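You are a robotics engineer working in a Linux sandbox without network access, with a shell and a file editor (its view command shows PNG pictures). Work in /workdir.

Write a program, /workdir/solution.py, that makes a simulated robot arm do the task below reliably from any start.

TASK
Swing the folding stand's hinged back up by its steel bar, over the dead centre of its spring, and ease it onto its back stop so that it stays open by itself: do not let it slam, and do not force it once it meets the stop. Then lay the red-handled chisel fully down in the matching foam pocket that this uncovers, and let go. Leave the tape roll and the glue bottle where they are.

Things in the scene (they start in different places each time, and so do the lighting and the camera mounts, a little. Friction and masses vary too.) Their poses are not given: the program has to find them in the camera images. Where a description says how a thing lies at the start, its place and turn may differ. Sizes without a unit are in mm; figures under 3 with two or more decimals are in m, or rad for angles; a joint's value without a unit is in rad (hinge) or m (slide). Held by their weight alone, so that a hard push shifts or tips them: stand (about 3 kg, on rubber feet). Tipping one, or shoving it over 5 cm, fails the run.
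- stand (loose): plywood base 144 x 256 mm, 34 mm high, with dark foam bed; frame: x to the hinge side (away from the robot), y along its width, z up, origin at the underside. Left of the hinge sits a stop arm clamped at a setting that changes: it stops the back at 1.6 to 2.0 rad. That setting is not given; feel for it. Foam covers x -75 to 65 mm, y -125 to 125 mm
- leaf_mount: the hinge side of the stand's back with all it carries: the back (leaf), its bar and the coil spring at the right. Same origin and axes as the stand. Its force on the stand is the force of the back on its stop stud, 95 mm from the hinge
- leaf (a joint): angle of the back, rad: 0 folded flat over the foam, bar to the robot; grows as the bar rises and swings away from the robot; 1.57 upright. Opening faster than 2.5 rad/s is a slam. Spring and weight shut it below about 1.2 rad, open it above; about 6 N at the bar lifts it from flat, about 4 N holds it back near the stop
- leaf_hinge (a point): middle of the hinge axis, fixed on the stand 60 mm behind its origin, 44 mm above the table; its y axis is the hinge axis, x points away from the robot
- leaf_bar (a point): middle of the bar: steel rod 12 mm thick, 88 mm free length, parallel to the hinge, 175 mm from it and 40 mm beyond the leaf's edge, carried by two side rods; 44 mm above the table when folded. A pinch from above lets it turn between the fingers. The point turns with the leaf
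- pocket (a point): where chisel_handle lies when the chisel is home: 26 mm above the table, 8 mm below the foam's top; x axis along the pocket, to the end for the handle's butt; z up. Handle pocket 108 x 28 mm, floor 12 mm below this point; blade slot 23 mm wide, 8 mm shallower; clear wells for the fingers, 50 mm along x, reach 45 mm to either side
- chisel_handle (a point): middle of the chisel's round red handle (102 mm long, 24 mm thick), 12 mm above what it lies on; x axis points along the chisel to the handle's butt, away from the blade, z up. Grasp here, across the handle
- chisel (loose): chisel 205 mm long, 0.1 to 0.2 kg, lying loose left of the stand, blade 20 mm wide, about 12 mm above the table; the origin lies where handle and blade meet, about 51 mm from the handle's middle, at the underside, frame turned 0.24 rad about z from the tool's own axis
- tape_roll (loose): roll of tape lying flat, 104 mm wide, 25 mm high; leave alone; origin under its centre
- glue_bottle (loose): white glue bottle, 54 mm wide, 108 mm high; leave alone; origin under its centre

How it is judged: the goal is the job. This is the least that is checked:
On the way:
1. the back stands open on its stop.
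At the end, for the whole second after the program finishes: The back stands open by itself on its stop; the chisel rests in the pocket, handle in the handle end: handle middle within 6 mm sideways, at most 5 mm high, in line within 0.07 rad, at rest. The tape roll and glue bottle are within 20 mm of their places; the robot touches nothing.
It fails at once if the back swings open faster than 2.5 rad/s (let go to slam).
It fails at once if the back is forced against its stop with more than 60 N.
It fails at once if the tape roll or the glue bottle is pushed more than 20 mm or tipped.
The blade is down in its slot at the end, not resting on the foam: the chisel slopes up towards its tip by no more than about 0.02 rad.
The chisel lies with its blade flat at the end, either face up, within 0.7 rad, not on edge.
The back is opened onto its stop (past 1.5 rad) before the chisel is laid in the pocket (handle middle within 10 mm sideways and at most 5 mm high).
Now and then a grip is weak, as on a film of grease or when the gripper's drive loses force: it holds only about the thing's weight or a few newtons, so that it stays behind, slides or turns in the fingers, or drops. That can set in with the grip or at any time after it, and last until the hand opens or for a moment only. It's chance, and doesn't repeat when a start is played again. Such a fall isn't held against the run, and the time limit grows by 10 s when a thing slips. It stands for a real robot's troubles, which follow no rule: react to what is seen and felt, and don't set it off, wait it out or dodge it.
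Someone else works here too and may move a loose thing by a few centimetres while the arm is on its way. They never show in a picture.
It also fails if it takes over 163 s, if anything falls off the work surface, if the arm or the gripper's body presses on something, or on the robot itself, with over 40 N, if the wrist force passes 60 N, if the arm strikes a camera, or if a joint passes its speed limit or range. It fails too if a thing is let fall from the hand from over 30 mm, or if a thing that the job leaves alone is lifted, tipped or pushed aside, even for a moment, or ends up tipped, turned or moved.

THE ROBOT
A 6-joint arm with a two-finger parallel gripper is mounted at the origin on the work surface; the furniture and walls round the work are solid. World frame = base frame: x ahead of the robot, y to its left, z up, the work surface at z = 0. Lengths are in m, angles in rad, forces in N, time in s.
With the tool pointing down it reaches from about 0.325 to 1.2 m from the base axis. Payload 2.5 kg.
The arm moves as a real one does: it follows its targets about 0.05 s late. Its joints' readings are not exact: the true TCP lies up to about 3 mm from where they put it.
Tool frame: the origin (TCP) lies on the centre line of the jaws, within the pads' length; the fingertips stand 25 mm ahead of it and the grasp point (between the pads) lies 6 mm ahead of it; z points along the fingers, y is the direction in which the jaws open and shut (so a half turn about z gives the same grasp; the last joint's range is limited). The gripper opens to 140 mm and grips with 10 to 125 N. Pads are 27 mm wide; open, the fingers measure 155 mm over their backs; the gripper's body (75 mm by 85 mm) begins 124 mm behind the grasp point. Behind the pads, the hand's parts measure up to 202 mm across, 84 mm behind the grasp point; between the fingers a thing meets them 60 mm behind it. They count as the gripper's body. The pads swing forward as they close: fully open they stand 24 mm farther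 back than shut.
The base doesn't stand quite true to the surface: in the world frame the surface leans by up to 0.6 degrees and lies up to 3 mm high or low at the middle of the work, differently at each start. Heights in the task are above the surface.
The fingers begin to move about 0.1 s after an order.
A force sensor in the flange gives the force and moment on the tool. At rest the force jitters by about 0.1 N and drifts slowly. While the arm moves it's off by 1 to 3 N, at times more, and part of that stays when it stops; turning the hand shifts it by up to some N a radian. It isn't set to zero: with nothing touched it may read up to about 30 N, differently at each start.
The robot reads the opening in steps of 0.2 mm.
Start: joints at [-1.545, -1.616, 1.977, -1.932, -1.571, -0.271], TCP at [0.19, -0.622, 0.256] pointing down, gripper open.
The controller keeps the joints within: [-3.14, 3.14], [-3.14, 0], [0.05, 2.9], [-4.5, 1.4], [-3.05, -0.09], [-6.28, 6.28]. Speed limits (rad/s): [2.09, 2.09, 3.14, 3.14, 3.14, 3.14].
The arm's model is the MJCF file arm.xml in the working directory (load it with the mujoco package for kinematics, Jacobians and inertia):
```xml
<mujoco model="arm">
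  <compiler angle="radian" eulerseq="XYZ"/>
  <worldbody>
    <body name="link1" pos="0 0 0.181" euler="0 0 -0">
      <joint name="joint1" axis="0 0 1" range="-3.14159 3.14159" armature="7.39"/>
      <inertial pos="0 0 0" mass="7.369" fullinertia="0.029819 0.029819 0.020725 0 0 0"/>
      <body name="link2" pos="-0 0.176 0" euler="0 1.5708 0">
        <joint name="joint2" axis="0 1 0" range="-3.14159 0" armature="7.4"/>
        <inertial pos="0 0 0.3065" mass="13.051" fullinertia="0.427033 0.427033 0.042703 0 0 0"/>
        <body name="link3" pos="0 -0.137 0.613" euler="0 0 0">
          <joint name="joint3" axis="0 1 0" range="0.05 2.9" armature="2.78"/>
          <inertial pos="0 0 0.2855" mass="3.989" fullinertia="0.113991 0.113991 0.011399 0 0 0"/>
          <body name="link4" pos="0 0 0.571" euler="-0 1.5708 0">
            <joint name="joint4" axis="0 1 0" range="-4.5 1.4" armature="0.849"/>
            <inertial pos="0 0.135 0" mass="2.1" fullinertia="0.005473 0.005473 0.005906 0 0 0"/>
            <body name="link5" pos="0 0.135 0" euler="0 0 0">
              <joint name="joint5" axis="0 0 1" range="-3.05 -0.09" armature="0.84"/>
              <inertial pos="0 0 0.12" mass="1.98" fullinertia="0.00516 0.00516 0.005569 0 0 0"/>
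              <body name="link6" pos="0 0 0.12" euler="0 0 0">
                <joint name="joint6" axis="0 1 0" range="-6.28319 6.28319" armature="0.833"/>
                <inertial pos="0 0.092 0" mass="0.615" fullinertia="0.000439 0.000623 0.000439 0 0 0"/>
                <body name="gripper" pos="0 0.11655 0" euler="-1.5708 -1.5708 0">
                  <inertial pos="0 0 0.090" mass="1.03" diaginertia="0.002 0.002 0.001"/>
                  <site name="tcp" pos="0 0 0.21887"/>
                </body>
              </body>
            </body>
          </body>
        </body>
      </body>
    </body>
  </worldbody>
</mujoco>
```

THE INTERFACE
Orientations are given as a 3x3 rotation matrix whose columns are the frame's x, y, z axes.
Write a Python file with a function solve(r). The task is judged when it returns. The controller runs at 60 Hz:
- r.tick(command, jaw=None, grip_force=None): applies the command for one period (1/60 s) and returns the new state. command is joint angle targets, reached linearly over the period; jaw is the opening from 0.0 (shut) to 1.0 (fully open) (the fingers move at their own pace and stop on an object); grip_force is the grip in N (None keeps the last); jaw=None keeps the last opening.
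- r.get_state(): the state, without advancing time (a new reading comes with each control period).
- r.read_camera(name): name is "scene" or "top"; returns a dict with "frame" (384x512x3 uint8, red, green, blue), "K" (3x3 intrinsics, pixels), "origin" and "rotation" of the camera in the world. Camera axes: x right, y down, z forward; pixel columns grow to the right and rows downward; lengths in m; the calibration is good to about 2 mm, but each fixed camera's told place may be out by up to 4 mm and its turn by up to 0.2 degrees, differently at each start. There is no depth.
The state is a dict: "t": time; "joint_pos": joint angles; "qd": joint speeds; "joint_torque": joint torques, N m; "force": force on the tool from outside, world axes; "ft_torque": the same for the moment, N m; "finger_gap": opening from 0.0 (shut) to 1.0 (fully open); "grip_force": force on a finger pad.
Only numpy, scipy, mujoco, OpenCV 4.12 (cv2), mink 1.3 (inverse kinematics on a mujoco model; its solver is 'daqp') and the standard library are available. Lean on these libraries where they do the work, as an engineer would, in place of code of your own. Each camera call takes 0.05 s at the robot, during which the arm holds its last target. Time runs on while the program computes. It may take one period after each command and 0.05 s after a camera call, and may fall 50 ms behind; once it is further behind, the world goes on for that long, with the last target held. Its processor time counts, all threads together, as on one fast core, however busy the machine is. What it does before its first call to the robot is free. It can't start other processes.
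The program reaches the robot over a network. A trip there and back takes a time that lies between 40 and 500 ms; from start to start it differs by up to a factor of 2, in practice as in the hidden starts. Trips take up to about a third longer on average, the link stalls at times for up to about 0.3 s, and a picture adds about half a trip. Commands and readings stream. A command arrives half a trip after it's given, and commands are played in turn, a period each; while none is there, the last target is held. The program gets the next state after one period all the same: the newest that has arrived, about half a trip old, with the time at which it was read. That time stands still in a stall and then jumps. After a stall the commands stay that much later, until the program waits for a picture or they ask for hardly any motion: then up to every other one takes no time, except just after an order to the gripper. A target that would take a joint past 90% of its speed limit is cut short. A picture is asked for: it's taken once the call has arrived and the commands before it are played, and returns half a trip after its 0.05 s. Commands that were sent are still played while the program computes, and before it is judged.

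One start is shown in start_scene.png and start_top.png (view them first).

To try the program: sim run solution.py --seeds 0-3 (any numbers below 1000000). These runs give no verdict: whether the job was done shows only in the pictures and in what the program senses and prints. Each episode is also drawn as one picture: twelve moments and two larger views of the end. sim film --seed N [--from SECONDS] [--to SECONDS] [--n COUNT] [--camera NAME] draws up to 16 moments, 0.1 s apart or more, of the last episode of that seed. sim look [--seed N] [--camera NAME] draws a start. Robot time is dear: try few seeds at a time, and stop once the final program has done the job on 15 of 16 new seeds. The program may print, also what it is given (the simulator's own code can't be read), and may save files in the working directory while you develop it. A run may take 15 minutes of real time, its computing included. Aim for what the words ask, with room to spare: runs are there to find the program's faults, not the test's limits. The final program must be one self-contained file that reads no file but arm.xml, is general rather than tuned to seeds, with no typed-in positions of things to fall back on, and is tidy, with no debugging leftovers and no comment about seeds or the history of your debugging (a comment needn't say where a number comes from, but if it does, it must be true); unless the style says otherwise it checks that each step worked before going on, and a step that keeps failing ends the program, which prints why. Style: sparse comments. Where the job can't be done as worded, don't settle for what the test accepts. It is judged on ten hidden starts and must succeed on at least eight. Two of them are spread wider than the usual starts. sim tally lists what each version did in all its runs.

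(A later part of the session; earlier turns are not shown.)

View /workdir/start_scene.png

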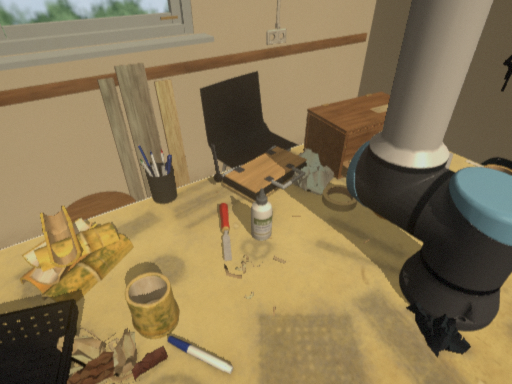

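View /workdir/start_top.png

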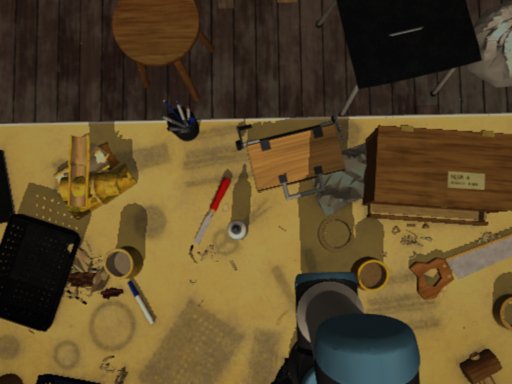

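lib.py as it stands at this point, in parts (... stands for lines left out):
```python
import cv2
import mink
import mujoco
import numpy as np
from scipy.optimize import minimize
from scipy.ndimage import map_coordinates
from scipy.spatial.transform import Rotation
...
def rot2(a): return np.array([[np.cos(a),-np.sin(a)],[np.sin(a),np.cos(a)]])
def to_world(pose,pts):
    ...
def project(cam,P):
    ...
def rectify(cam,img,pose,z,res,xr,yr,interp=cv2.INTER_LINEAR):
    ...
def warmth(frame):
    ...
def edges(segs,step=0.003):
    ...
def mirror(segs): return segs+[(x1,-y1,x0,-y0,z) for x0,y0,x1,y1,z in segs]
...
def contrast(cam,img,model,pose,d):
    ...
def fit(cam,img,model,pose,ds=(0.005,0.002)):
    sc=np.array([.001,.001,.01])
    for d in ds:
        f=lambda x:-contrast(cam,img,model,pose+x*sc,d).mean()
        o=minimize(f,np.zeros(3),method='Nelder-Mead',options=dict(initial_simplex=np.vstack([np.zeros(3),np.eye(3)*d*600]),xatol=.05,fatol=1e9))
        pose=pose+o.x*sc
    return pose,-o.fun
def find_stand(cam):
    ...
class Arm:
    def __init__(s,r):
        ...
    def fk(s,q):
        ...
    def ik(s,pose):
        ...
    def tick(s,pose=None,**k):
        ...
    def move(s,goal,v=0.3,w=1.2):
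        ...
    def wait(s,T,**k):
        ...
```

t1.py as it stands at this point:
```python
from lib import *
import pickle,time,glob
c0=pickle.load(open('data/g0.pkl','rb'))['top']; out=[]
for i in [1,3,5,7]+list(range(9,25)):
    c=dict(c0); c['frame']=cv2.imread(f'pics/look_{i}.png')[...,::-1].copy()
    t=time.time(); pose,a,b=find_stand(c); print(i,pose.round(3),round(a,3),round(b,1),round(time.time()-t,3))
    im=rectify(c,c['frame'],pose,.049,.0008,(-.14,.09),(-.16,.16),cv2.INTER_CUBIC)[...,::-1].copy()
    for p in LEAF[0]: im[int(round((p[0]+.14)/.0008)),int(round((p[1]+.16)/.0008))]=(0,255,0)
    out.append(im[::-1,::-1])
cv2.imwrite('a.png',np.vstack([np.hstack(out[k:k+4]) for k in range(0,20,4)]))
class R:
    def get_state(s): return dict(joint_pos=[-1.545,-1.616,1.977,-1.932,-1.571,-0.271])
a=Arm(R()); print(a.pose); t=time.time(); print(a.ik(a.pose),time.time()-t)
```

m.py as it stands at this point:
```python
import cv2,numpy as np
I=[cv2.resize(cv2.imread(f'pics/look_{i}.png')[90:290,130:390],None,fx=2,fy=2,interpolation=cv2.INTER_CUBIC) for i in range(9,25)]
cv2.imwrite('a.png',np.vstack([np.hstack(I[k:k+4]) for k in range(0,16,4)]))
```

```bash
cd /workdir; cat > solution.py <<'E'
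"""Swing the folding stand open onto its stop, then lay the chisel in its foam pocket.

A pose is (x, y, z, yaw, pitch, roll) in the bench frame: the world as the top camera sees it,
with the work surface at z = 0. The arm's offset from that frame is found by touch.
A hand pose has its origin at the TCP, y along the jaws and z pointing back up the hand.
"""
from collections import deque
from itertools import product

import cv2
import mink
import mujoco
import numpy as np
from scipy.ndimage import map_coordinates
from scipy.optimize import minimize
from scipy.spatial.transform import Rotation

cv2.setNumThreads(1)

MM = 1e-3
DT = 1 / 60
X, Y, Z, YAW, PITCH, ROLL = range(6)
DEADLINE = 160.0
LINK_DELAY = 0.75

FULL_GAP, TIP, PAD_WIDTH, PAD_THICK = 140 * MM, 25 * MM, 27 * MM, 7.5 * MM
SENSOR_LEVER = 0.35
HINGE_X, HINGE_Z, SWING = 60 * MM, 44 * MM, 175 * MM
BAR_THICK, BAR_LENGTH = 12 * MM, 88 * MM
FLOOR_Z, FOAM_Z, POCKET_Z = 14 * MM, 34 * MM, 26 * MM
HANDLE_RADIUS, BLADE_TIP = 12 * MM, 154 * MM

BAR_GAP, PICK_GAP, RELEASE_GAP = 38 * MM, 42 * MM, 36 * MM
TRAVEL_Z, SHOW_Z = 0.30, 0.075
LOOKOUT = (0.42, -0.15, TRAVEL_Z)


class Retry(Exception):
    """A step did not work: back away, look afresh and try again."""


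class GiveUp(Exception):
    """The job cannot be finished."""


# ---------------------------------------------------------------- geometry

def pose_of(x=0.0, y=0.0, z=0.0, yaw=0.0, pitch=0.0, roll=0.0):
    return np.array([x, y, z, yaw, pitch, roll], float)


def axes(pose):
    return Rotation.from_euler('ZYX', pose[..., 3:]).as_matrix()


def to_bench(pose, points):
    return np.asarray(points) @ np.swapaxes(axes(pose), -1, -2) + pose[..., None, :3]


def to_local(pose, points):
    return (points - pose[..., None, :3]) @ axes(pose)


def compose(pose, local):
    """The pose that is `local` in the frame of `pose`, its yaw kept continuous."""
    angles = Rotation.from_matrix(axes(pose) @ axes(local)).as_euler('ZYX')
    angles[..., 0] = nearest(angles[..., 0], pose[YAW] + local[..., YAW])
    return np.concatenate([local[..., :3] @ axes(pose).T + pose[:3], angles], -1)


def relative(frame, pose):
    angles = Rotation.from_matrix(axes(frame).T @ axes(pose)).as_euler('ZYX')
    return np.r_[to_local(frame, pose[:3])[0], angles]


def nearest(angle, to):
    return to + (angle - to + np.pi) % (2 * np.pi) - np.pi


def ease(u):
    u = np.clip(u, 0, 1)
    return u * u * (3 - 2 * u)


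def tip_reach(gap):
    """How far the fingertips stand ahead of the TCP: they swing back on a 100 mm link."""
    return TIP - 0.1 * (1 - np.sqrt(1 - (gap / 0.2 - 0.049) ** 2))


def bar_point(stand, angle):
    return to_bench(stand, [HINGE_X - SWING * np.cos(angle), 0, HINGE_Z + SWING * np.sin(angle)])[0]


# ---------------------------------------------------------------- vision

class View:
    def __init__(self, shot, shift=0.0):
        self.K, self.R = np.array(shot['K']), np.array(shot['rotation'])
        self.origin = np.array(shot['origin']) + shift
        self.red, green, self.blue = cv2.split(shot['frame'].astype(np.float32))
        self.warmth = (self.red - self.blue) / (self.red + self.blue + 20)
        self.redness = (self.red - green) / (self.red + green + 20)

    def sample(self, image, points):
        p = (points - self.origin) @ self.R @ self.K.T
        return map_coordinates(image, [p[..., 1] / p[..., 2], p[..., 0] / p[..., 2]], order=1, mode='nearest')

    def step(self, image, points, normals, span):
        """Rise of the image along the normals, summed over the points."""
        rise = self.sample(image, points + span * normals) - self.sample(image, points - span * normals)
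        return rise.sum(-1)

    def plan(self, image, z, cell):
        """The image resampled on a level grid over the arm's working area, and that grid."""
        grid = np.stack(np.meshgrid(np.arange(0.15, 0.9, cell), np.arange(-0.3, 0.75, cell), [z],
                                    indexing='ij'), -1)[:, :, 0]
        return self.sample(image, grid), grid

    def at_height(self, point, z):
        return self.origin + (point - self.origin) * (z - self.origin[Z]) / (point[Z] - self.origin[Z])


def outline(*chains, z=0.0, mirror=True):
    """Points and normals along polylines (in mm) that have their bright side to the left."""
    points, normals = [], []
    for chain in chains:
        for a, b in zip(np.array(chain[:-1]), np.array(chain[1:])):
            length = np.hypot(*(b - a))
            count = max(1, round(length / 3))
            for u in (np.arange(count) + 0.5) / count:
                points.append(np.r_[(a + u * (b - a)) * MM, z])
                normals.append([(a[1] - b[1]) / length, (b[0] - a[0]) / length, 0])
    model = np.array([points, normals])
    return np.concatenate([model, model * [1, -1, 1]], 1) if mirror else model


def dot(x, y):
    return [(x + 4 * np.cos(a), y + 4 * np.sin(a)) for a in np.linspace(0, 2 * np.pi, 9)]


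LEAF = outline([(54, 0), (54, 62), (27, 62), (27, 88), (54, 88)], [(-75, 36), (-75, 0)],
               [(-75, 120), (-75, 64)], [(-72, 61), (-50, 61), (-50, 39), (-72, 39)], z=49.5 * MM)
DOTS = outline(dot(50, 112), dot(-50, 112), z=FOAM_Z)
FOAM = outline([(-75, 0), (-75, 125), (40, 125)])
POCKET = outline([(54, 0), (54, 14), (25, 14), (25, 45), (-25, 45), (-25, 14), (-54, 14), (-54, 0)])
BLADE = outline([(-57, 4), (-70, 4), (-80, 10), (-153, 10)], z=1 * MM)
BLADE_END = outline([(-154, 8), (-154, 0)])


def edge_score(view, image, model, pose, span):
    return view.step(image, to_bench(pose, model[0]), model[1] @ np.swapaxes(axes(pose), -1, -2), span)


def wall_score(view, image, model, pose, span):
    """Edges of the foam: a dark wall that faces the camera ends at its foot, else at its rim."""
    points, normals = to_bench(pose, model[0]), model[1] @ np.swapaxes(axes(pose), -1, -2)
    points[..., Z] = np.where(((view.origin - points) * normals).sum(-1) > 0, FLOOR_Z, FOAM_Z)
    return view.step(image, points, normals, span)


def leaf_score(view, pose, span):
    return edge_score(view, view.red, LEAF, pose, span) / LEAF.shape[1]


def dots_score(view, pose, span):
    return edge_score(view, view.red, DOTS, pose, min(span, 4 * MM)) / DOTS.shape[1]


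def foam_score(view, pose, span):
    return dots_score(view, pose, span) + wall_score(view, view.red, FOAM, pose, span) / FOAM.shape[1]


def pocket_score(view, pose, span):
    return wall_score(view, np.log(view.red + 5), POCKET, pose, span) / POCKET.shape[1]


def blade_score(view, pose, span):
    return (edge_score(view, view.blue, BLADE, pose, span)
            + 2 * edge_score(view, view.blue, BLADE_END, pose, span)) / BLADE.shape[1]


def handle_score(view, pose, span):
    centre, axis = pose[..., None, :3], axes(pose)[..., None, :, 0]
    ray = centre - view.origin
    side = np.cross(axis, ray / np.linalg.norm(ray, axis=-1, keepdims=True))
    sine = np.linalg.norm(side, axis=-1, keepdims=True)
    side, bulge = side / sine, 10 * MM * np.sqrt(1 - sine ** 2) / sine
    along = centre + np.linspace(-44, 46, 24)[:, None] * MM * axis
    across = centre + np.linspace(-7, 7, 8)[:, None] * MM * side
    edges = [(along + 11.5 * MM * side, -side), (along - 11.5 * MM * side, side),
             (across + (51 * MM + bulge) * axis, -axis), (across - (48.5 * MM + bulge) * axis, axis)]
    return 1.5 * sum(view.step(view.redness, points, normals, span) for points, normals in edges)


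def chisel_score(view, pose, span):
    return handle_score(view, pose, span) + blade_score(view, pose, span)


def best_of(score, views, poses, span):
    return poses[np.argmax(sum(score(view, poses, span) for view in views))]


def around(pose, ranges):
    """All poses reached from `pose` by the given local offsets, one list for each freedom."""
    return compose(pose, np.array(list(product(*(ranges.get(k, [0.0]) for k in range(6))))))


def refine(score, views, pose, free=(X, Y, YAW), spans=(4 * MM, 2 * MM)):
    unit = np.diag([MM, MM, MM, 0.01, 0.01, 0.1])[list(free)]
    for span in spans:
        simplex = np.vstack([np.zeros(len(free)), np.eye(len(free)) * 0.6 * span / MM])
        fit = minimize(lambda v: -sum(score(view, compose(pose, v @ unit), span) for view in views),
                       simplex[0], method='Nelder-Mead',
                       options={'initial_simplex': simplex, 'xatol': 0.1, 'fatol': np.inf, 'maxfev': 200})
        pose = compose(pose, fit.x @ unit)
    return pose


def track(score, views, stand):
    """The stand's pose, which may have changed by some centimetres."""
    reach = np.arange(-60, 61, 6) * MM
    poses = around(stand, {X: reach, Y: reach, YAW: np.linspace(-0.24, 0.24, 7)})
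    return refine(score, views, best_of(score, views, poses, 6 * MM))


def find_shut_stand(top):
    cell, half = 4 * MM, 36
    image, grid = top.plan(top.warmth, 49 * MM, cell)
    u, v = np.mgrid[-half:half + 1, -half:half + 1] * cell / MM
    found = []
    for yaw in np.arange(-0.8, 0.81, 0.05):
        x, y = u * np.cos(yaw) + v * np.sin(yaw), abs(v * np.cos(yaw) - u * np.sin(yaw))

        def boxes(*limits):
            return np.any([(x > a) & (x < b) & (y >= c) & (y < d) for a, b, c, d in limits], 0)

        steel = boxes((27, 54, 62, 88), (-72, -50, 39, 61), (54, 63, 0, 120), (-121, -109, 0, 56),
                      (-115, -72, 44, 56))
        wood = boxes((-75, 54, 0, 120), (-132, -80, 0, 68), (63, 75, 0, 110)) & ~steel
        match = cv2.matchTemplate(image, np.float32(wood / wood.sum() - steel / steel.sum()), cv2.TM_CCORR)
        _, peak, _, (col, row) = cv2.minMaxLoc(match)
        found.append((peak, *grid[row + half, col + half, :2], yaw))
    _, x, y, yaw = max(found)
    return refine(leaf_score, [top], pose_of(x, y, yaw=yaw))


def find_pocket(top, stand):
    """The pocket's pose in the stand's frame; its blade slot runs to the side that has room."""
    poses = around(compose(stand, pose_of(yaw=np.pi / 2)),
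                   {X: np.arange(-80, 81, 4) * MM, Y: np.arange(-32, 49, 4) * MM, YAW: [-0.1, 0, 0.1]})
    seen = refine(pocket_score, [top], best_of(pocket_score, [top], poses, 5 * MM))
    if pocket_score(top, seen, 4 * MM) < 0.5:
        raise Retry('the pocket is not in sight')
    pocket = relative(stand, seen) + pose_of(z=POCKET_Z)
    pocket[YAW] -= np.pi * (pocket[Y] < 0)
    return pocket


def find_chisel(top, scene, stand):
    image, grid = top.plan(top.redness, HANDLE_RADIUS, 2 * MM)
    _, labels, stats, _ = cv2.connectedComponentsWithStats(np.uint8(image > 0.36))
    areas = stats[1:, cv2.CC_STAT_AREA]
    if not len(areas) or areas.max() < 200:
        raise Retry('the chisel is not in sight')
    blob = grid[labels == 1 + areas.argmax()]
    centre = blob.mean(0)
    axis = np.linalg.svd(blob - centre, full_matrices=False)[2][0]
    guesses = around(pose_of(*centre, np.arctan2(axis[Y], axis[X])),
                     {X: np.arange(-21, 22, 3) * MM, YAW: np.add.outer([0, np.pi], [-0.04, 0, 0.04]).ravel()})
    chisel = refine(chisel_score, [top], best_of(chisel_score, [top, scene], guesses, 4 * MM))
    if over_stand(stand, to_bench(chisel, np.outer(np.linspace(-0.145, 0.045, 20), [1, 0, 0]))).any():
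        poses = [np.r_[top.at_height(chisel[:3], z), chisel[YAW], pitch, 0]
                 for z in np.arange(12, 60, 3) * MM for pitch in np.arange(-0.4, 0.41, 0.04)]
        chisel = refine(chisel_score, [top, scene], best_of(chisel_score, [top, scene], np.array(poses), 4 * MM),
                        (X, Y, Z, YAW, PITCH))
    return chisel


def find_bottle(top):
    cell = 3 * MM
    radius = np.hypot(*np.mgrid[-14:15, -14:15]) * cell / MM

    def ring(image, inner, outer):
        mask = (radius >= inner) & (radius < outer)
        return cv2.filter2D(image, -1, np.float32(mask / mask.sum()))

    warmth, grid = top.plan(top.warmth, 75 * MM, cell)
    light = np.log(top.plan(top.blue, 75 * MM, cell)[0] + 5)
    grey_disc = ring(warmth, 30, 40) - ring(warmth, 0, 25)
    dark_cap = ring(light, 17, 25) - ring(light, 0, 11)
    match = np.maximum(grey_disc, 0) * np.maximum(dark_cap, 0)
    if match.max() < 0.03:
        raise Retry('the glue bottle is not in sight')
    return grid.reshape(-1, 3)[match.argmax()] * [1, 1, 0]


def find_clutter(top, stand, bottle):
    """Places left of the stand where something other than bare wood shows."""
    warmth, grid = top.plan(top.warmth, 60 * MM, 4 * MM)
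    level = np.percentile(warmth, 70)
    disc = cv2.getStructuringElement(cv2.MORPH_ELLIPSE, (9, 9))
    mask = cv2.morphologyEx(np.uint8(warmth < 0.25 * level), cv2.MORPH_OPEN, disc) > 0
    spots = grid[::5, ::5][mask[::5, ::5]] * [1, 1, 0]
    return spots[(to_local(stand, spots)[:, Y] > 0.17) & (np.linalg.norm(spots - bottle, axis=1) > 0.05)]


def over_stand(stand, points):
    local = to_local(stand, points)
    return (abs(local[:, X] + 5 * MM) < 70 * MM) & (abs(local[:, Y]) < 125 * MM)


# ---------------------------------------------------------------- clearance

def bottle_points(bottle):
    turn = np.linspace(0, 2 * np.pi, 16, endpoint=False)
    rings = [(27, 15), (27, 45), (27, 74), (14, 90), (6, 108)]
    return bottle + MM * np.array([(r * np.cos(a), r * np.sin(a), z) for r, z in rings for a in turn])


def stand_points(stand, angle):
    """Edges of the base, the stop arm and the back standing open at `angle`."""
    def back(radius, y):
        return 60 - radius * np.cos(angle), y, 44 + radius * np.sin(angle)

    chains = [[(67, 128, 34), (-77, 128, 34), (-77, -128, 34), (67, -128, 34), (67, 128, 34)],
              [(48, 156, 44), (72, 156, 44), (72, 140, 32), (48, 140, 32), (48, 140, 56)],
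              [back(0, 142), back(105, 142), back(105, 105)],
              [back(0, 125), back(135, 125), back(135, -125), back(0, -125)],
              [back(70, 125), back(70, -125)], [back(181, 56), back(181, -56)]]
    points = [np.linspace(a, b, int(np.linalg.norm(np.subtract(a, b)) / 14) + 2)
              for chain in chains for a, b in zip(chain, chain[1:])]
    return to_bench(stand, np.vstack(points) * MM)


def hand_boxes(gap):
    half = gap / 2 / MM
    sizes = [(14, half + 8, -25, 45), (20, half + 31, 45, 120), (38, 65, 118, 215), (60, 60, 215, 400)]
    return MM * np.array([[(-x, -y, low), (x, y, high)] for x, y, low, high in sizes])


def chisel_boxes(depth):
    return MM * np.array([[(-51, -12, -12), (51, 12, 12)], [(-154, -10, -3), (-51, 10, 3)]]) - [0, 0, depth]


def clearance(poses, boxes, points):
    """Least distance from the points to boxes carried at each pose; negative when inside."""
    local = to_local(poses, points).astype(np.float32)
    least = np.inf
    for low, high in boxes.astype(np.float32):
        out = np.maximum(low - local, local - high)
        deepest = np.maximum(np.maximum(out[..., X], out[..., Y]), out[..., Z])
        outside = np.maximum(out, 0)
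        distance = np.sqrt(np.einsum('...i,...i', outside, outside)) + np.minimum(deepest, 0)
        least = np.minimum(least, distance.min(-1))
    return least


def choose_lean(target, depth, gap, obstacles, most=0.25):
    """The least roll of the hand about the target's x axis that keeps it clear of the obstacles."""
    leans = np.linspace(-most, most, 11)
    poses = np.array([hand_at(target, lean, depth) for lean in leans])
    room = clearance(poses, hand_boxes(gap), obstacles)
    best = np.argmax(np.minimum(room, 14 * MM) - 8 * MM * abs(leans))
    if room[best] < -4 * MM:
        raise Retry('there is no room for the hand')
    return leans[best]


def hand_at(target, lean, depth):
    """The hand pose that has the target's origin `depth` ahead of the TCP."""
    return compose(target + pose_of(roll=lean), pose_of(z=depth))


def sweep(path):
    poses = []
    for a, b in zip(path, path[1:]):
        count = int(max(np.linalg.norm((b - a)[:3]) / 0.02, abs(b - a)[YAW] / 0.15)) + 1
        poses.append(np.linspace(a, b, count + 1)[1:])
    return np.vstack(poses)


def plan_carry(start, goal, depth, stand, solids, bottle, clutter):
    """Waypoints for the hand: draw the blade from under any overhang, rise, turn and cross over."""
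    boxes = np.vstack([hand_boxes(2 * HANDLE_RADIUS), chisel_boxes(depth)])
    heights = np.outer(np.arange(0.04, 0.3, 0.04), [0, 0, 1])
    near = clutter[np.linalg.norm(clutter - start[:3], axis=1) < 0.3]
    doubtful = np.vstack([bottle + heights] + [near + h for h in heights[:3]])

    def cost(path):
        poses = sweep(path)
        squeeze = np.maximum(0, 1 - clearance(poses, boxes, solids) / 0.02)
        risk = np.maximum(0, 1 - clearance(poses, boxes[[0, 1, 4, 5]], doubtful) / 0.04)
        return 30 * (squeeze ** 2).sum() + (risk ** 2).sum() + 0.05 * len(poses)

    low = start + pose_of(z=5 * MM)
    draws = [low] + [low + reach * pose_of(np.cos(start[YAW] + turn), np.sin(start[YAW] + turn))
                     for reach in (0.02, 0.04, 0.08, 0.13) for turn in (0, -0.6, 0.6, -1.3, 1.3)]
    drawn = min(draws, key=lambda pose: cost([start, low, pose, pose + pose_of(z=0.2)]))
    spots = to_bench(stand, [(x, y, 0) for x in (-0.2, -0.12, -0.05) for y in (0.05, 0.15, 0.25, 0.35)])
    yaws = [yaw for yaw in nearest(goal[YAW], start[YAW]) + np.array([-2, 0, 2]) * np.pi
            if abs(yaw) < 5.5 and abs(yaw - start[YAW]) < 4.8]
    plans = []
    for rise, spot, yaw in product((0, 0.065, 0.185), [drawn, *spots], yaws):
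        z = max(goal[Z] + rise, start[Z] + 0.02)
        path = [drawn, np.r_[drawn[:2], z, start[3:]], np.r_[spot[:2], z, start[3:]],
                np.r_[spot[:2], z, yaw, goal[4:]], np.r_[goal[:2], z, yaw, goal[4:]], np.r_[goal[:3], yaw, goal[4:]]]
        plans.append((cost(path) + 20 * rise, path))
    return [low] + min(plans, key=lambda plan: plan[0])[1]


# ---------------------------------------------------------------- arm

class Arm:
    def __init__(self, robot):
        model = mujoco.MjModel.from_xml_path('arm.xml')
        self.target, self.measured = mink.Configuration(model), mink.Configuration(model)
        self.task = mink.FrameTask('tcp', 'site', position_cost=1.0, orientation_cost=1.0)
        self.robot = robot
        self.offset, self.zero = np.zeros(3), np.zeros(6)
        self.wrenches = deque(maxlen=10)
        self.read(robot.get_state())
        self.target.update(self.measured.q)
        heading = self.measured.get_transform_frame_to_world('tcp', 'site').rotation().as_matrix()[:, X]
        self.pose = pose_of(*self.at, np.arctan2(heading[Y], heading[X]))

    def read(self, state):
        self.time, self.gap, self.pinch = state['t'], state['finger_gap'] * FULL_GAP, state['grip_force']
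        self.measured.update(np.array(state['joint_pos']))
        self.at = self.measured.get_transform_frame_to_world('tcp', 'site').translation() - self.offset
        self.wrenches.append(np.r_[state['force'], state['ft_torque']])
        self.force, self.moment = np.split(np.mean(list(self.wrenches)[-2:], 0) - self.zero, 2)

    def tick(self, pose=None, gap=None, force=None):
        if pose is not None:
            self.pose = pose
            turn = mink.SO3.from_matrix(axes(pose) * [1, -1, -1])
            self.task.set_target(mink.SE3.from_rotation_and_translation(turn, pose[:3] + self.offset))
            for _ in range(2):
                self.target.integrate_inplace(mink.solve_ik(self.target, [self.task], 1.0, 'daqp', 1e-6), 1.0)
        self.read(self.robot.tick(self.target.q, jaw=None if gap is None else gap / FULL_GAP, grip_force=force))
        if self.time > DEADLINE:
            raise GiveUp('out of time')

    def hold(self, seconds):
        end = self.time + seconds
        while self.time < end:
            self.tick()

    def settle(self):
        """Wait until the readings show the outcome of the commands sent so far."""
        self.hold(LINK_DELAY)
        end = self.time + 1.0
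        while np.linalg.norm(self.at - self.pose[:3]) > 0.3 * MM and self.time < end:
            self.tick()

    def tare(self):
        self.settle()
        self.hold(0.15)
        self.zero = np.mean(self.wrenches, 0)
        self.tick()

    def jaws(self, gap, force=None):
        self.tick(gap=gap, force=force)
        self.hold(LINK_DELAY + 0.3)

    def move(self, goal, speed=0.35, turn_rate=1.8, watch=None):
        start, span = self.pose, goal - self.pose
        way, turn = np.linalg.norm(span[:3]), abs(span[3:]).max()
        seconds = max(1.5 * way / speed, 1.5 * turn / turn_rate, np.sqrt(6 * way / 1.2), np.sqrt(6 * turn / 6.0))
        for u in np.linspace(0, 1, int(seconds / DT) + 2)[1:]:
            self.tick(start + span * ease(u))
            if watch:
                watch()

    def creep(self, way, lead, touched):
        """Feel along `way`, never more than `lead` ahead of the readings, which bounds the force
        however late they are. On a touch, fall back to where it was felt and return True."""
        start, length = self.pose, np.linalg.norm(way)
        direction, sent = np.r_[way / length, 0, 0, 0], 0.0
        while not touched():
            reached = (self.at - start[:3]) @ direction[:3]
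            if reached > length - 0.2 * MM:
                return False
            sent = max(sent, min(sent + lead * DT / 0.45, reached + lead, length))
            self.tick(start + sent * direction)
        self.move(start + (self.at - start[:3]) @ direction[:3] * direction)
        return True

    def calibrate(self, error):
        """Take the hand to be really at its present pose less `error`."""
        self.offset, self.at = self.offset + error, self.at - error
        self.pose = self.pose - pose_of(*error)

    def side_force(self):
        """Level force at the fingertips, from the moment, which is the quieter reading."""
        return np.array([-self.moment[Y], self.moment[X], 0]) / SENSOR_LEVER


# ---------------------------------------------------------------- the job

class Job:
    def __init__(self, robot):
        self.robot, self.arm = robot, Arm(robot)
        self.scene_shift = np.zeros(3)
        self.stand = self.pocket = self.bottle = self.stop_angle = None
        self.calibrated = self.surface_known = False

    def look(self):
        self.arm.hold(0.1)
        views = View(self.robot.read_camera('top')), View(self.robot.read_camera('scene'), self.scene_shift)
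        self.arm.tick()
        return views

    def withdraw(self):
        arm = self.arm
        arm.move(compose(arm.pose, pose_of(z=0.04)) if arm.pose[Z] < 0.1 else arm.pose, 0.15)
        arm.move(np.r_[arm.pose[:2], TRAVEL_Z, arm.pose[YAW], 0, 0])
        arm.move(pose_of(*LOOKOUT, arm.pose[YAW]), 0.45)

    def approach(self, hover):
        hover[YAW] = nearest(hover[YAW], -np.pi / 2)
        above = compose(hover, pose_of(z=0.1))
        self.arm.move(np.r_[above[:2], TRAVEL_Z, hover[3:]], 0.45)
        self.arm.move(above)
        self.arm.move(hover, 0.2)

    def survey(self):
        """Find the stand and the bottle; returns the views and whether the back is open."""
        top, scene = views = self.look()
        self.bottle = find_bottle(top)
        if self.stand is not None:
            stand = track(foam_score, [top], self.stand)
            if pocket_in_sight(top, stand):
                self.stand = refine(dots_score, [top], stand, spans=[3 * MM])
                return views, True
        stand = find_shut_stand(top)
        if leaf_score(top, stand, 2 * MM) < 20:
            raise Retry('the stand is not in sight')
        self.stand = stand
        self.scene_shift = self.scene_shift + (stand - refine(leaf_score, [scene], stand, (X, Y), (8 * MM, 3 * MM)))[:3]
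        return views, False

    def stand_moved(self, score, views):
        """The stand's new pose if it is no longer where it was, else None."""
        stand = track(score, views, self.stand)
        change = relative(self.stand, stand)
        print('stand change', (change * 1000).round(1))
        return stand if np.hypot(*change[:2]) > 4 * MM or abs(change[YAW]) > 0.03 else None

    # ---- opening the back

    def open_back(self):
        arm = self.arm
        depth = 10 * MM
        bar = pose_of(*bar_point(self.stand, 0), self.stand[YAW] - np.pi / 2)
        lean = choose_lean(bar, depth, BAR_GAP, bottle_points(self.bottle), most=0.15)
        grasp = hand_at(bar, lean, depth)
        arm.tick(gap=BAR_GAP, force=10)
        if arm.pose[Y] < LOOKOUT[Y] - 0.1:
            arm.move(pose_of(*LOOKOUT, bar[YAW]), 0.5)
        self.approach(compose(grasp, pose_of(z=36 * MM)))
        if self.stand_moved(leaf_score, self.look()) is not None:
            raise Retry('the stand was moved')
        arm.move(grasp, 0.06)
        if not self.calibrated:
            self.feel_bar(grasp)
        arm.jaws(0, 20)
        if not 8 * MM < arm.gap < 15 * MM:
            arm.jaws(BAR_GAP)
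            raise Retry('the bar is not in the fingers')
        self.swing(bar, lean, depth)

    def feel_bar(self, grasp):
        """Find the arm's offset from the camera by touching the bar and then one of its side rods."""
        arm = self.arm
        ahead, left, _ = axes(self.stand).T
        arm.tare()
        gap = BAR_GAP
        while np.linalg.norm(arm.side_force()) < 0.7 and arm.gap > BAR_THICK:
            gap = min(gap, max(gap - 8 * MM * DT, arm.gap - 3.5 * MM))
            arm.tick(gap=gap)
        if arm.gap <= BAR_THICK:
            error = 0.0
        else:
            error = np.sign(arm.side_force() @ ahead) * (arm.gap - BAR_THICK) / 2
        arm.calibrate(error * ahead)
        arm.tick(gap=20 * MM)
        arm.move(grasp)
        play = (BAR_LENGTH - PAD_WIDTH) / 2
        arm.move(grasp + pose_of(*left) * (play - 10 * MM), 0.05)
        arm.tare()
        if not arm.creep(left * 22 * MM, 1.5 * MM, lambda: arm.side_force() @ left < -0.8):
            raise Retry('the side rod was not felt')
        arm.calibrate(((arm.pose - grasp)[:3] @ left - play) * left)
        arm.move(grasp, 0.06)
        self.calibrated = True
        print('offset', (arm.offset * 1000).round(1), arm.time)

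    def swing(self, bar, lean, depth):
        """Lift the bar in a pinch, carry it over the dead centre between loosened fingers, then let
        it run on the far finger alone, so that nothing can press it against the stop."""
        arm = self.arm
        ahead = pose_of(*axes(self.stand)[:, X])
        loose_from, hand_over, slack = 0.75, 1.45, 3 * MM

        def hand(angle):
            # The bar rolls down the near pad at first; at the dead centre the fingers slip deeper.
            rolled = np.interp(angle, [0, loose_from, 1.05, 1.4], [0, 4 * MM, 6.5 * MM, -8 * MM])
            return hand_at(np.r_[bar_point(self.stand, angle), bar[3:]], lean * (1 - ease(angle)), depth + rolled)

        for angle in hand_over * ease(np.linspace(0, 1, int(6.0 / DT))):
            loose = ease((angle - loose_from) / 0.1)
            arm.tick(hand(angle) + ahead * loose * slack / 2 * (1 - ease((angle - 1.1) / 0.3)),
                     gap=BAR_THICK + slack * loose if loose else None)
            if arm.gap < BAR_THICK / 2:
                arm.tick(gap=BAR_GAP)
                raise Retry('the bar slipped from the fingers')

        near_finger = -SWING * np.cos(hand_over) - (BAR_THICK + slack) / 2
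        loaded_at = None
        for angle in np.arange(hand_over, 2.2, 0.14 * DT):
            gap = BAR_THICK + slack + SWING * (np.cos(hand_over) - np.cos(angle))
            arm.tick(hand(angle) - ahead * (gap - BAR_THICK - slack) / 2 - pose_of(z=TIP - tip_reach(gap)), gap=gap)
            if arm.pinch > 0.2:
                loaded_at = arm.time
                self.stop_angle = np.arccos(-(near_finger + arm.gap - BAR_THICK / 2) / SWING)
            elif loaded_at and self.stop_angle > 1.53 and arm.time > loaded_at + 0.3:
                print(f'the back met its stop at {self.stop_angle:.2f} rad')
                return
        raise Retry('the stop was not felt')

    # ---- laying the chisel

    def obstacles(self):
        angles = [self.stop_angle] if self.stop_angle and self.stop_angle > 1.53 else [1.6, 2.0]
        return np.vstack([bottle_points(self.bottle)] + [stand_points(self.stand, a) for a in angles])

    def lay_chisel(self, chisel, top, scene):
        start, depth = self.pick(chisel, scene)
        pocket = compose(self.stand, self.pocket)
        lean = choose_lean(pocket, depth, RELEASE_GAP, stand_points(self.stand, self.stop_angle or 1.6)[-120:])
        path = plan_carry(start, self.show_pose(lean, depth), depth, self.stand, self.obstacles(), self.bottle,
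                          find_clutter(top, self.stand, self.bottle))
        print('path', np.round(path, 3), 'lean', lean, self.arm.time)
        self.carry(path, depth)
        self.insert(self.aim(lean, depth), depth)

    def pick(self, chisel, scene):
        """Grip the handle with the fingertips just clear of what it lies on."""
        arm = self.arm
        chisel = np.r_[chisel[:3], nearest(chisel[YAW], -np.pi / 2), chisel[PITCH], 0]
        on_bench = chisel[Z] < HANDLE_RADIUS + 1 * MM
        depth = TIP - HANDLE_RADIUS
        solids = self.obstacles()
        lean = choose_lean(chisel, depth, PICK_GAP, solids if on_bench else solids[solids[:, Z] > FOAM_Z + MM])
        print('pick lean', lean)
        arm.tick(gap=PICK_GAP, force=10)
        self.approach(hand_at(chisel, lean, depth + 38 * MM))
        views = self.look()
        before, after = np.uint8(scene.redness > 0.36), views[1].redness > 0.4
        fresh = after & (cv2.dilate(before, np.ones((3, 3))) == 0)
        print('fresh', fresh.sum(), after.sum(), before.sum())
        if cv2.erode(np.uint8(fresh), np.ones((2, 2))).sum() > 3:
            raise Retry('the chisel was moved')
        if self.stand_moved(foam_score, views) is not None:
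            raise Retry('the stand was moved')

        corner = (PICK_GAP / 2 + PAD_THICK) * abs(np.sin(lean)) + PAD_WIDTH / 2 * abs(np.sin(chisel[PITCH]))
        touching = tip_reach(PICK_GAP) + (corner - HANDLE_RADIUS) / np.cos(lean)
        margin = 4 * MM if self.surface_known and on_bench else 8 * MM
        arm.move(hand_at(chisel, lean, touching + margin), 0.06)
        arm.tare()
        felt = arm.creep(np.array([0, 0, -2 * margin - MM]), 0.6 * MM, lambda: arm.force[Z] > 2.5)
        if on_bench:
            if not felt:
                raise Retry('the bench was not felt')
            arm.calibrate(np.array([0, 0, arm.pose[Z] - hand_at(chisel, lean, touching)[Z]]))
            self.surface_known = True
        print('offset', (arm.offset * 1000).round(1), arm.time)
        arm.move(compose(arm.pose, pose_of(z=max(1 * MM, 2.3 * MM - 9 * MM * abs(lean)))))
        arm.jaws(0, 50)
        print('gap', arm.gap, arm.pinch)
        if not 19 * MM < arm.gap < 28 * MM:
            arm.jaws(PICK_GAP)
            raise Retry('the handle is not in the fingers')
        return arm.pose, -relative(arm.pose, chisel)[Z]

    def show_pose(self, lean, depth):
        """Above the front of the foam, where the top camera sees the blade against the dark."""
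        spot = self.pocket.copy()
        spot[X], spot[Z] = -50 * MM, SHOW_Z
        pose = hand_at(compose(self.stand, spot), lean, depth)
        pose[YAW] = nearest(pose[YAW], self.arm.pose[YAW])
        return pose

    def check_grip(self):
        if self.arm.gap < 15 * MM:
            self.arm.tick(gap=PICK_GAP)
            raise Retry('the chisel slipped from the fingers')

    def held_chisel(self, views, depth):
        """Where the chisel is seen to sit, relative to where it was gripped."""
        gripped = compose(self.arm.pose, pose_of(z=-depth))
        gripped[ROLL] = 0
        poses = around(gripped, {X: np.arange(-40, 41, 4) * MM, Z: [-5 * MM, 0], PITCH: np.arange(-0.9, 0.31, 0.03)})
        seen = refine(chisel_score, views, best_of(chisel_score, views, poses, 4 * MM), (X, Y, YAW, PITCH))
        print('held', (relative(gripped, seen) * 1000).round(1), [round(float(chisel_score(v, seen, 3 * MM)), 1) for v in views])
        return gripped, seen

    def carry(self, path, depth):
        for pose in path:
            self.arm.move(pose, 0.2, 1.5, self.check_grip)

    def aim(self, lean, depth):
        """The hand pose that lays the chisel home, from its blade and the stand seen in one picture."""
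        arm = self.arm
        for _ in range(3):
            views = self.look()
            self.check_grip()
            stand = self.stand_moved(foam_score, views)
            if stand is None:
                break
            self.stand = stand
            arm.move(self.show_pose(lean, depth), 0.1)
        gripped, seen = self.held_chisel(views, depth)
        seen = refine(blade_score, views[:1], gripped + (seen - gripped) * [1, 1, 0, 0, 0, 0], (X, Y))
        along, aside = relative(gripped, seen)[:2]
        print('blade', along * 1000, aside * 1000, blade_score(views[0], seen, 3 * MM), arm.time)
        # A blade seen to one side is put down half to a shift and half to a turn.
        home = compose(compose(self.stand, self.pocket), pose_of(-along, -aside / 2, yaw=aside / 2 / 0.115))
        home[YAW] = nearest(home[YAW], arm.pose[YAW])
        return hand_at(home, lean, depth)

    def insert(self, home, depth):
        arm = self.arm
        arm.tick(force=30)
        arm.move(np.r_[home[:2], arm.pose[Z], home[3:]], 0.1, watch=self.check_grip)
        arm.move(home + pose_of(z=25 * MM), 0.08, watch=self.check_grip)
        arm.tare()

        def touched():
            self.check_grip()
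            return arm.force[Z] > 3 or np.linalg.norm(arm.moment) > 0.35

        for _ in range(6):
            for lead, level in ((2.0 * MM, 4.5 * MM), (0.7 * MM, -5 * MM)):
                way = home[Z] + level - arm.pose[Z]
                if way < -0.3 * MM and arm.creep(np.array([0, 0, way]), lead, touched):
                    break
            height = arm.pose[Z] - home[Z]
            print('insert', round(height * 1000, 1), (arm.force @ axes(home)).round(1), (arm.moment @ axes(home)).round(2), arm.time)
            break
        arm.move(arm.pose + pose_of(z=1 * MM))
        arm.jaws(RELEASE_GAP, 10)

    def is_home(self, chisel):
        error = relative(compose(self.stand, self.pocket), chisel)
        print('home error', (error * 1000).round(1))
        return np.all(abs(error[:5]) < [5 * MM, 4 * MM, 5 * MM, 0.04, 0.04])

    def step(self):
        """Look, and do what is next; True once nothing is left to do."""
        (top, scene), is_open = self.survey()
        print('stand', self.stand.round(4), is_open, 'bottle', self.bottle.round(3), self.arm.time)
        if not is_open:
            self.open_back()
            return False
        if self.pocket is None:
            self.pocket = find_pocket(top, self.stand)
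            print('pocket', self.pocket.round(4))
        chisel = find_chisel(top, scene, self.stand)
        print('chisel', chisel.round(4))
        if self.is_home(chisel):
            return True
        self.lay_chisel(chisel, top, scene)
        return False

    def run(self):
        for _ in range(3):
            try:
                if self.step():
                    return
            except Retry as trouble:
                print(f'{self.arm.time:.0f} s: {trouble}')
            self.withdraw()
        raise GiveUp('too many tries')


def pocket_in_sight(top, stand):
    middle = to_bench(stand, [(x, y, FOAM_Z) for x in (-0.066, 0.044) for y in np.linspace(-0.1, 0.1, 12)])
    return dots_score(top, stand, 4 * MM) > 10 and np.median(top.sample(top.warmth, middle)) < 0.12


def solve(r):
    try:
        Job(r).run()
        print('done: the back is open and the chisel is in its pocket')
    except GiveUp as reason:
        print(f'stopped: {reason}')
E
cat > rec.py <<'E'


import pickle as _p, os as _o, traceback as _tb
_solve = solve
class _Rec:
    def __init__(s, r): s.r=r; s.log=[]; s.shots=[]
    def get_state(s): return s.r.get_state()
    def tick(s, q, jaw=None, grip_force=None):
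        import sys
        st=s.r.tick(q, jaw=jaw, grip_force=grip_force); f=sys._getframe(1); a=f.f_locals['self']
        while f and not isinstance(f.f_locals.get('self'), Job): f=f.f_back
        s.job=f.f_locals['self']
        s.log.append((f.f_code.co_name, np.r_[st['t'],a.pose,a.at,st['force'],st['ft_torque'],st['finger_gap']*140,st['grip_force']])); return st
    def read_camera(s, n):
        c=s.r.read_camera(n); j=s.job
        s.shots.append(dict(name=n,shot=c,i=len(s.log),pose=j.arm.pose.copy(),stand=j.stand,pocket=j.pocket,shift=j.scene_shift,bottle=j.bottle)); return c
def solve(r):
    R=_Rec(r)
    try: _solve(R)
    except Exception: print(_tb.format_exc())
    finally:
        o=R.shots[0]['shot']['origin']; fn='data/r%03d_%04d.pkl'%(len(_o.listdir('data')), int(o[0]*1e6)%10000)
        _p.dump(dict(log=R.log,shots=R.shots),open(fn,'wb')); print(fn)
E
cat > t4.py <<'E'
from solution import *
import pickle,time
c0=pickle.load(open('data/g0.pkl','rb'))['top']; out=[]
for i in [1,3,5,7]+list(range(9,25)):
    c=dict(c0); c['frame']=cv2.imread(f'pics/look_{i}.png')[...,::-1].copy(); top=View(c)
    t=time.time(); st=find_shut_stand(top); b=find_bottle(top); ch=find_chisel(top,top,st); cl=find_clutter(top,st,b); t1=time.time()
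    sol=np.vstack([bottle_points(b),stand_points(st,1.8)]); ch[YAW]=nearest(ch[YAW],-np.pi/2)
    lean=choose_lean(ch,.013,PICK_GAP,sol); h=hand_at(ch,lean,.013)
    bl=choose_lean(pose_of(*bar_point(st,0),st[YAW]-np.pi/2),.01,BAR_GAP,bottle_points(b),.15)
    goal=hand_at(compose(st,pose_of(-.05,.054,SHOW_Z,np.pi/2)),0,.013)
    path=plan_carry(h,goal,.013,st,sol,b,cl); sw=sweep(path)
    print(i,round(leaf_score(top,st,2*MM)),ch[2:].round(2),round(chisel_score(top,ch,3*MM)),'lean',lean.round(2),bl.round(2),(clearance(h,hand_boxes(PICK_GAP),sol)*1000).round(),'z',path[3][2].round(3),(clearance(sw,np.vstack([hand_boxes(.024),chisel_boxes(.013)]),sol).min()*1000).round(),round(t1-t,2),round(time.time()-t1,2))
    im=cv2.resize(c['frame'][...,::-1],None,fx=2,fy=2,interpolation=cv2.INTER_CUBIC)
    def px(P):
        p=(np.atleast_2d(P)-top.origin)@top.R@top.K.T; return (p[:,:2]/p[:,2:]*2+.5).round().astype(int)
    for p in px(cl+[0,0,.06]): cv2.circle(im,tuple(p),2,(255,0,255),-1)
    cv2.circle(im,tuple(px(b+[0,0,.075])[0]),20,(0,255,0))
    for s in sw[::2]: cv2.polylines(im,[px(to_bench(s,[[.05,0,0],[-.154,0,0]])*[1,1,0])],False,(255,255,0))
    cv2.polylines(im,[px(to_bench(ch,BLADE[0]))],False,(255,0,0))
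    out.append(im[160:580,220:720])
cv2.imwrite('a.png',np.vstack([np.hstack(out[k:k+4]) for k in range(0,20,4)]))
E
OMP_NUM_THREADS=1 python t4.py
```

View /workdir/a.png

```text
1 75 [0.01 1.31 0.   0.  ] 104 lean 0.0 0.0 77.0 z 0.088 29.0 1.1 0.24
3 79 [ 0.01 -2.73  0.    0.  ] 83 lean 0.0 0.0 67.0 z 0.088 22.0 1.18 1.14
5 77 [ 0.01 -2.1   0.    0.  ] 104 lean -0.25 0.0 12.0 z 0.088 21.0 1.08 1.16
7 79 [ 0.01 -3.62  0.    0.  ] 114 lean 0.0 0.0 55.0 z 0.088 29.0 1.17 0.54
9 62 [0.01 0.58 0.   0.  ] 91 lean 0.0 0.0 57.0 z 0.088 27.0 1.07 0.49
10 86 [ 0.01 -3.4   0.    0.  ] 98 lean 0.0 -0.06 23.0 z 0.088 16.0 1.13 0.52
11 52 [ 0.01 -3.86  0.    0.  ] 112 lean 0.0 0.0 130.0 z 0.088 29.0 1.12 0.58
12 73 [ 0.01 -3.78  0.    0.  ] 70 lean 0.0 0.0 68.0 z 0.088 19.0 1.17 0.51
13 82 [0.01 0.99 0.   0.  ] 95 lean 0.0 0.0 102.0 z 0.088 24.0 1.08 0.51
14 60 [ 0.01 -1.42  0.    0.  ] 88 lean 0.0 0.0 178.0 z 0.088 29.0 1.18 1.19
15 65 [0.01 0.45 0.   0.  ] 101 lean 0.0 0.0 48.0 z 0.088 29.0 1.11 0.59
16 61 [ 0.01 -3.46  0.    0.  ] 93 lean 0.0 0.0 56.0 z 0.088 28.0 1.12 0.51
17 44 [ 0.01 -3.08  0.    0.  ] 91 lean 0.0 0.0 111.0 z 0.088 29.0 1.1 1.17
18 54 [0.01 1.5  0.   0.  ] 84 lean 0.0 0.0 144.0 z 0.088 23.0 1.22 0.49
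19 67 [0.01 1.3  0.   0.  ] 92 lean 0.0 0.0 84.0 z 0.088 29.0 1.07 0.52
20 58 [0.01 0.62 0.   0.  ] 87 lean 0.0 0.0 59.0 z 0.088 29.0 1.11 0.47
21 52 [0.01 0.72 0.   0.  ] 123 lean 0.0 0.0 88.0 z 0.088 29.0 1.14 0.55
22 52 [ 0.01 -4.32  0.    0.  ] 77 lean 0.0 0.0 28.0 z 0.088 19.0 1.06 0.56
23 56 [ 0.01 -2.42  0.    0.  ] 101 lean 0.0 0.0 146.0 z 0.088 29.0 1.09 1.16
24 74 [ 0.01 -0.37  0.    0.  ] 94 lean 0.0 0.0 114.0 z 0.088 29.0 1.14 1.07
```

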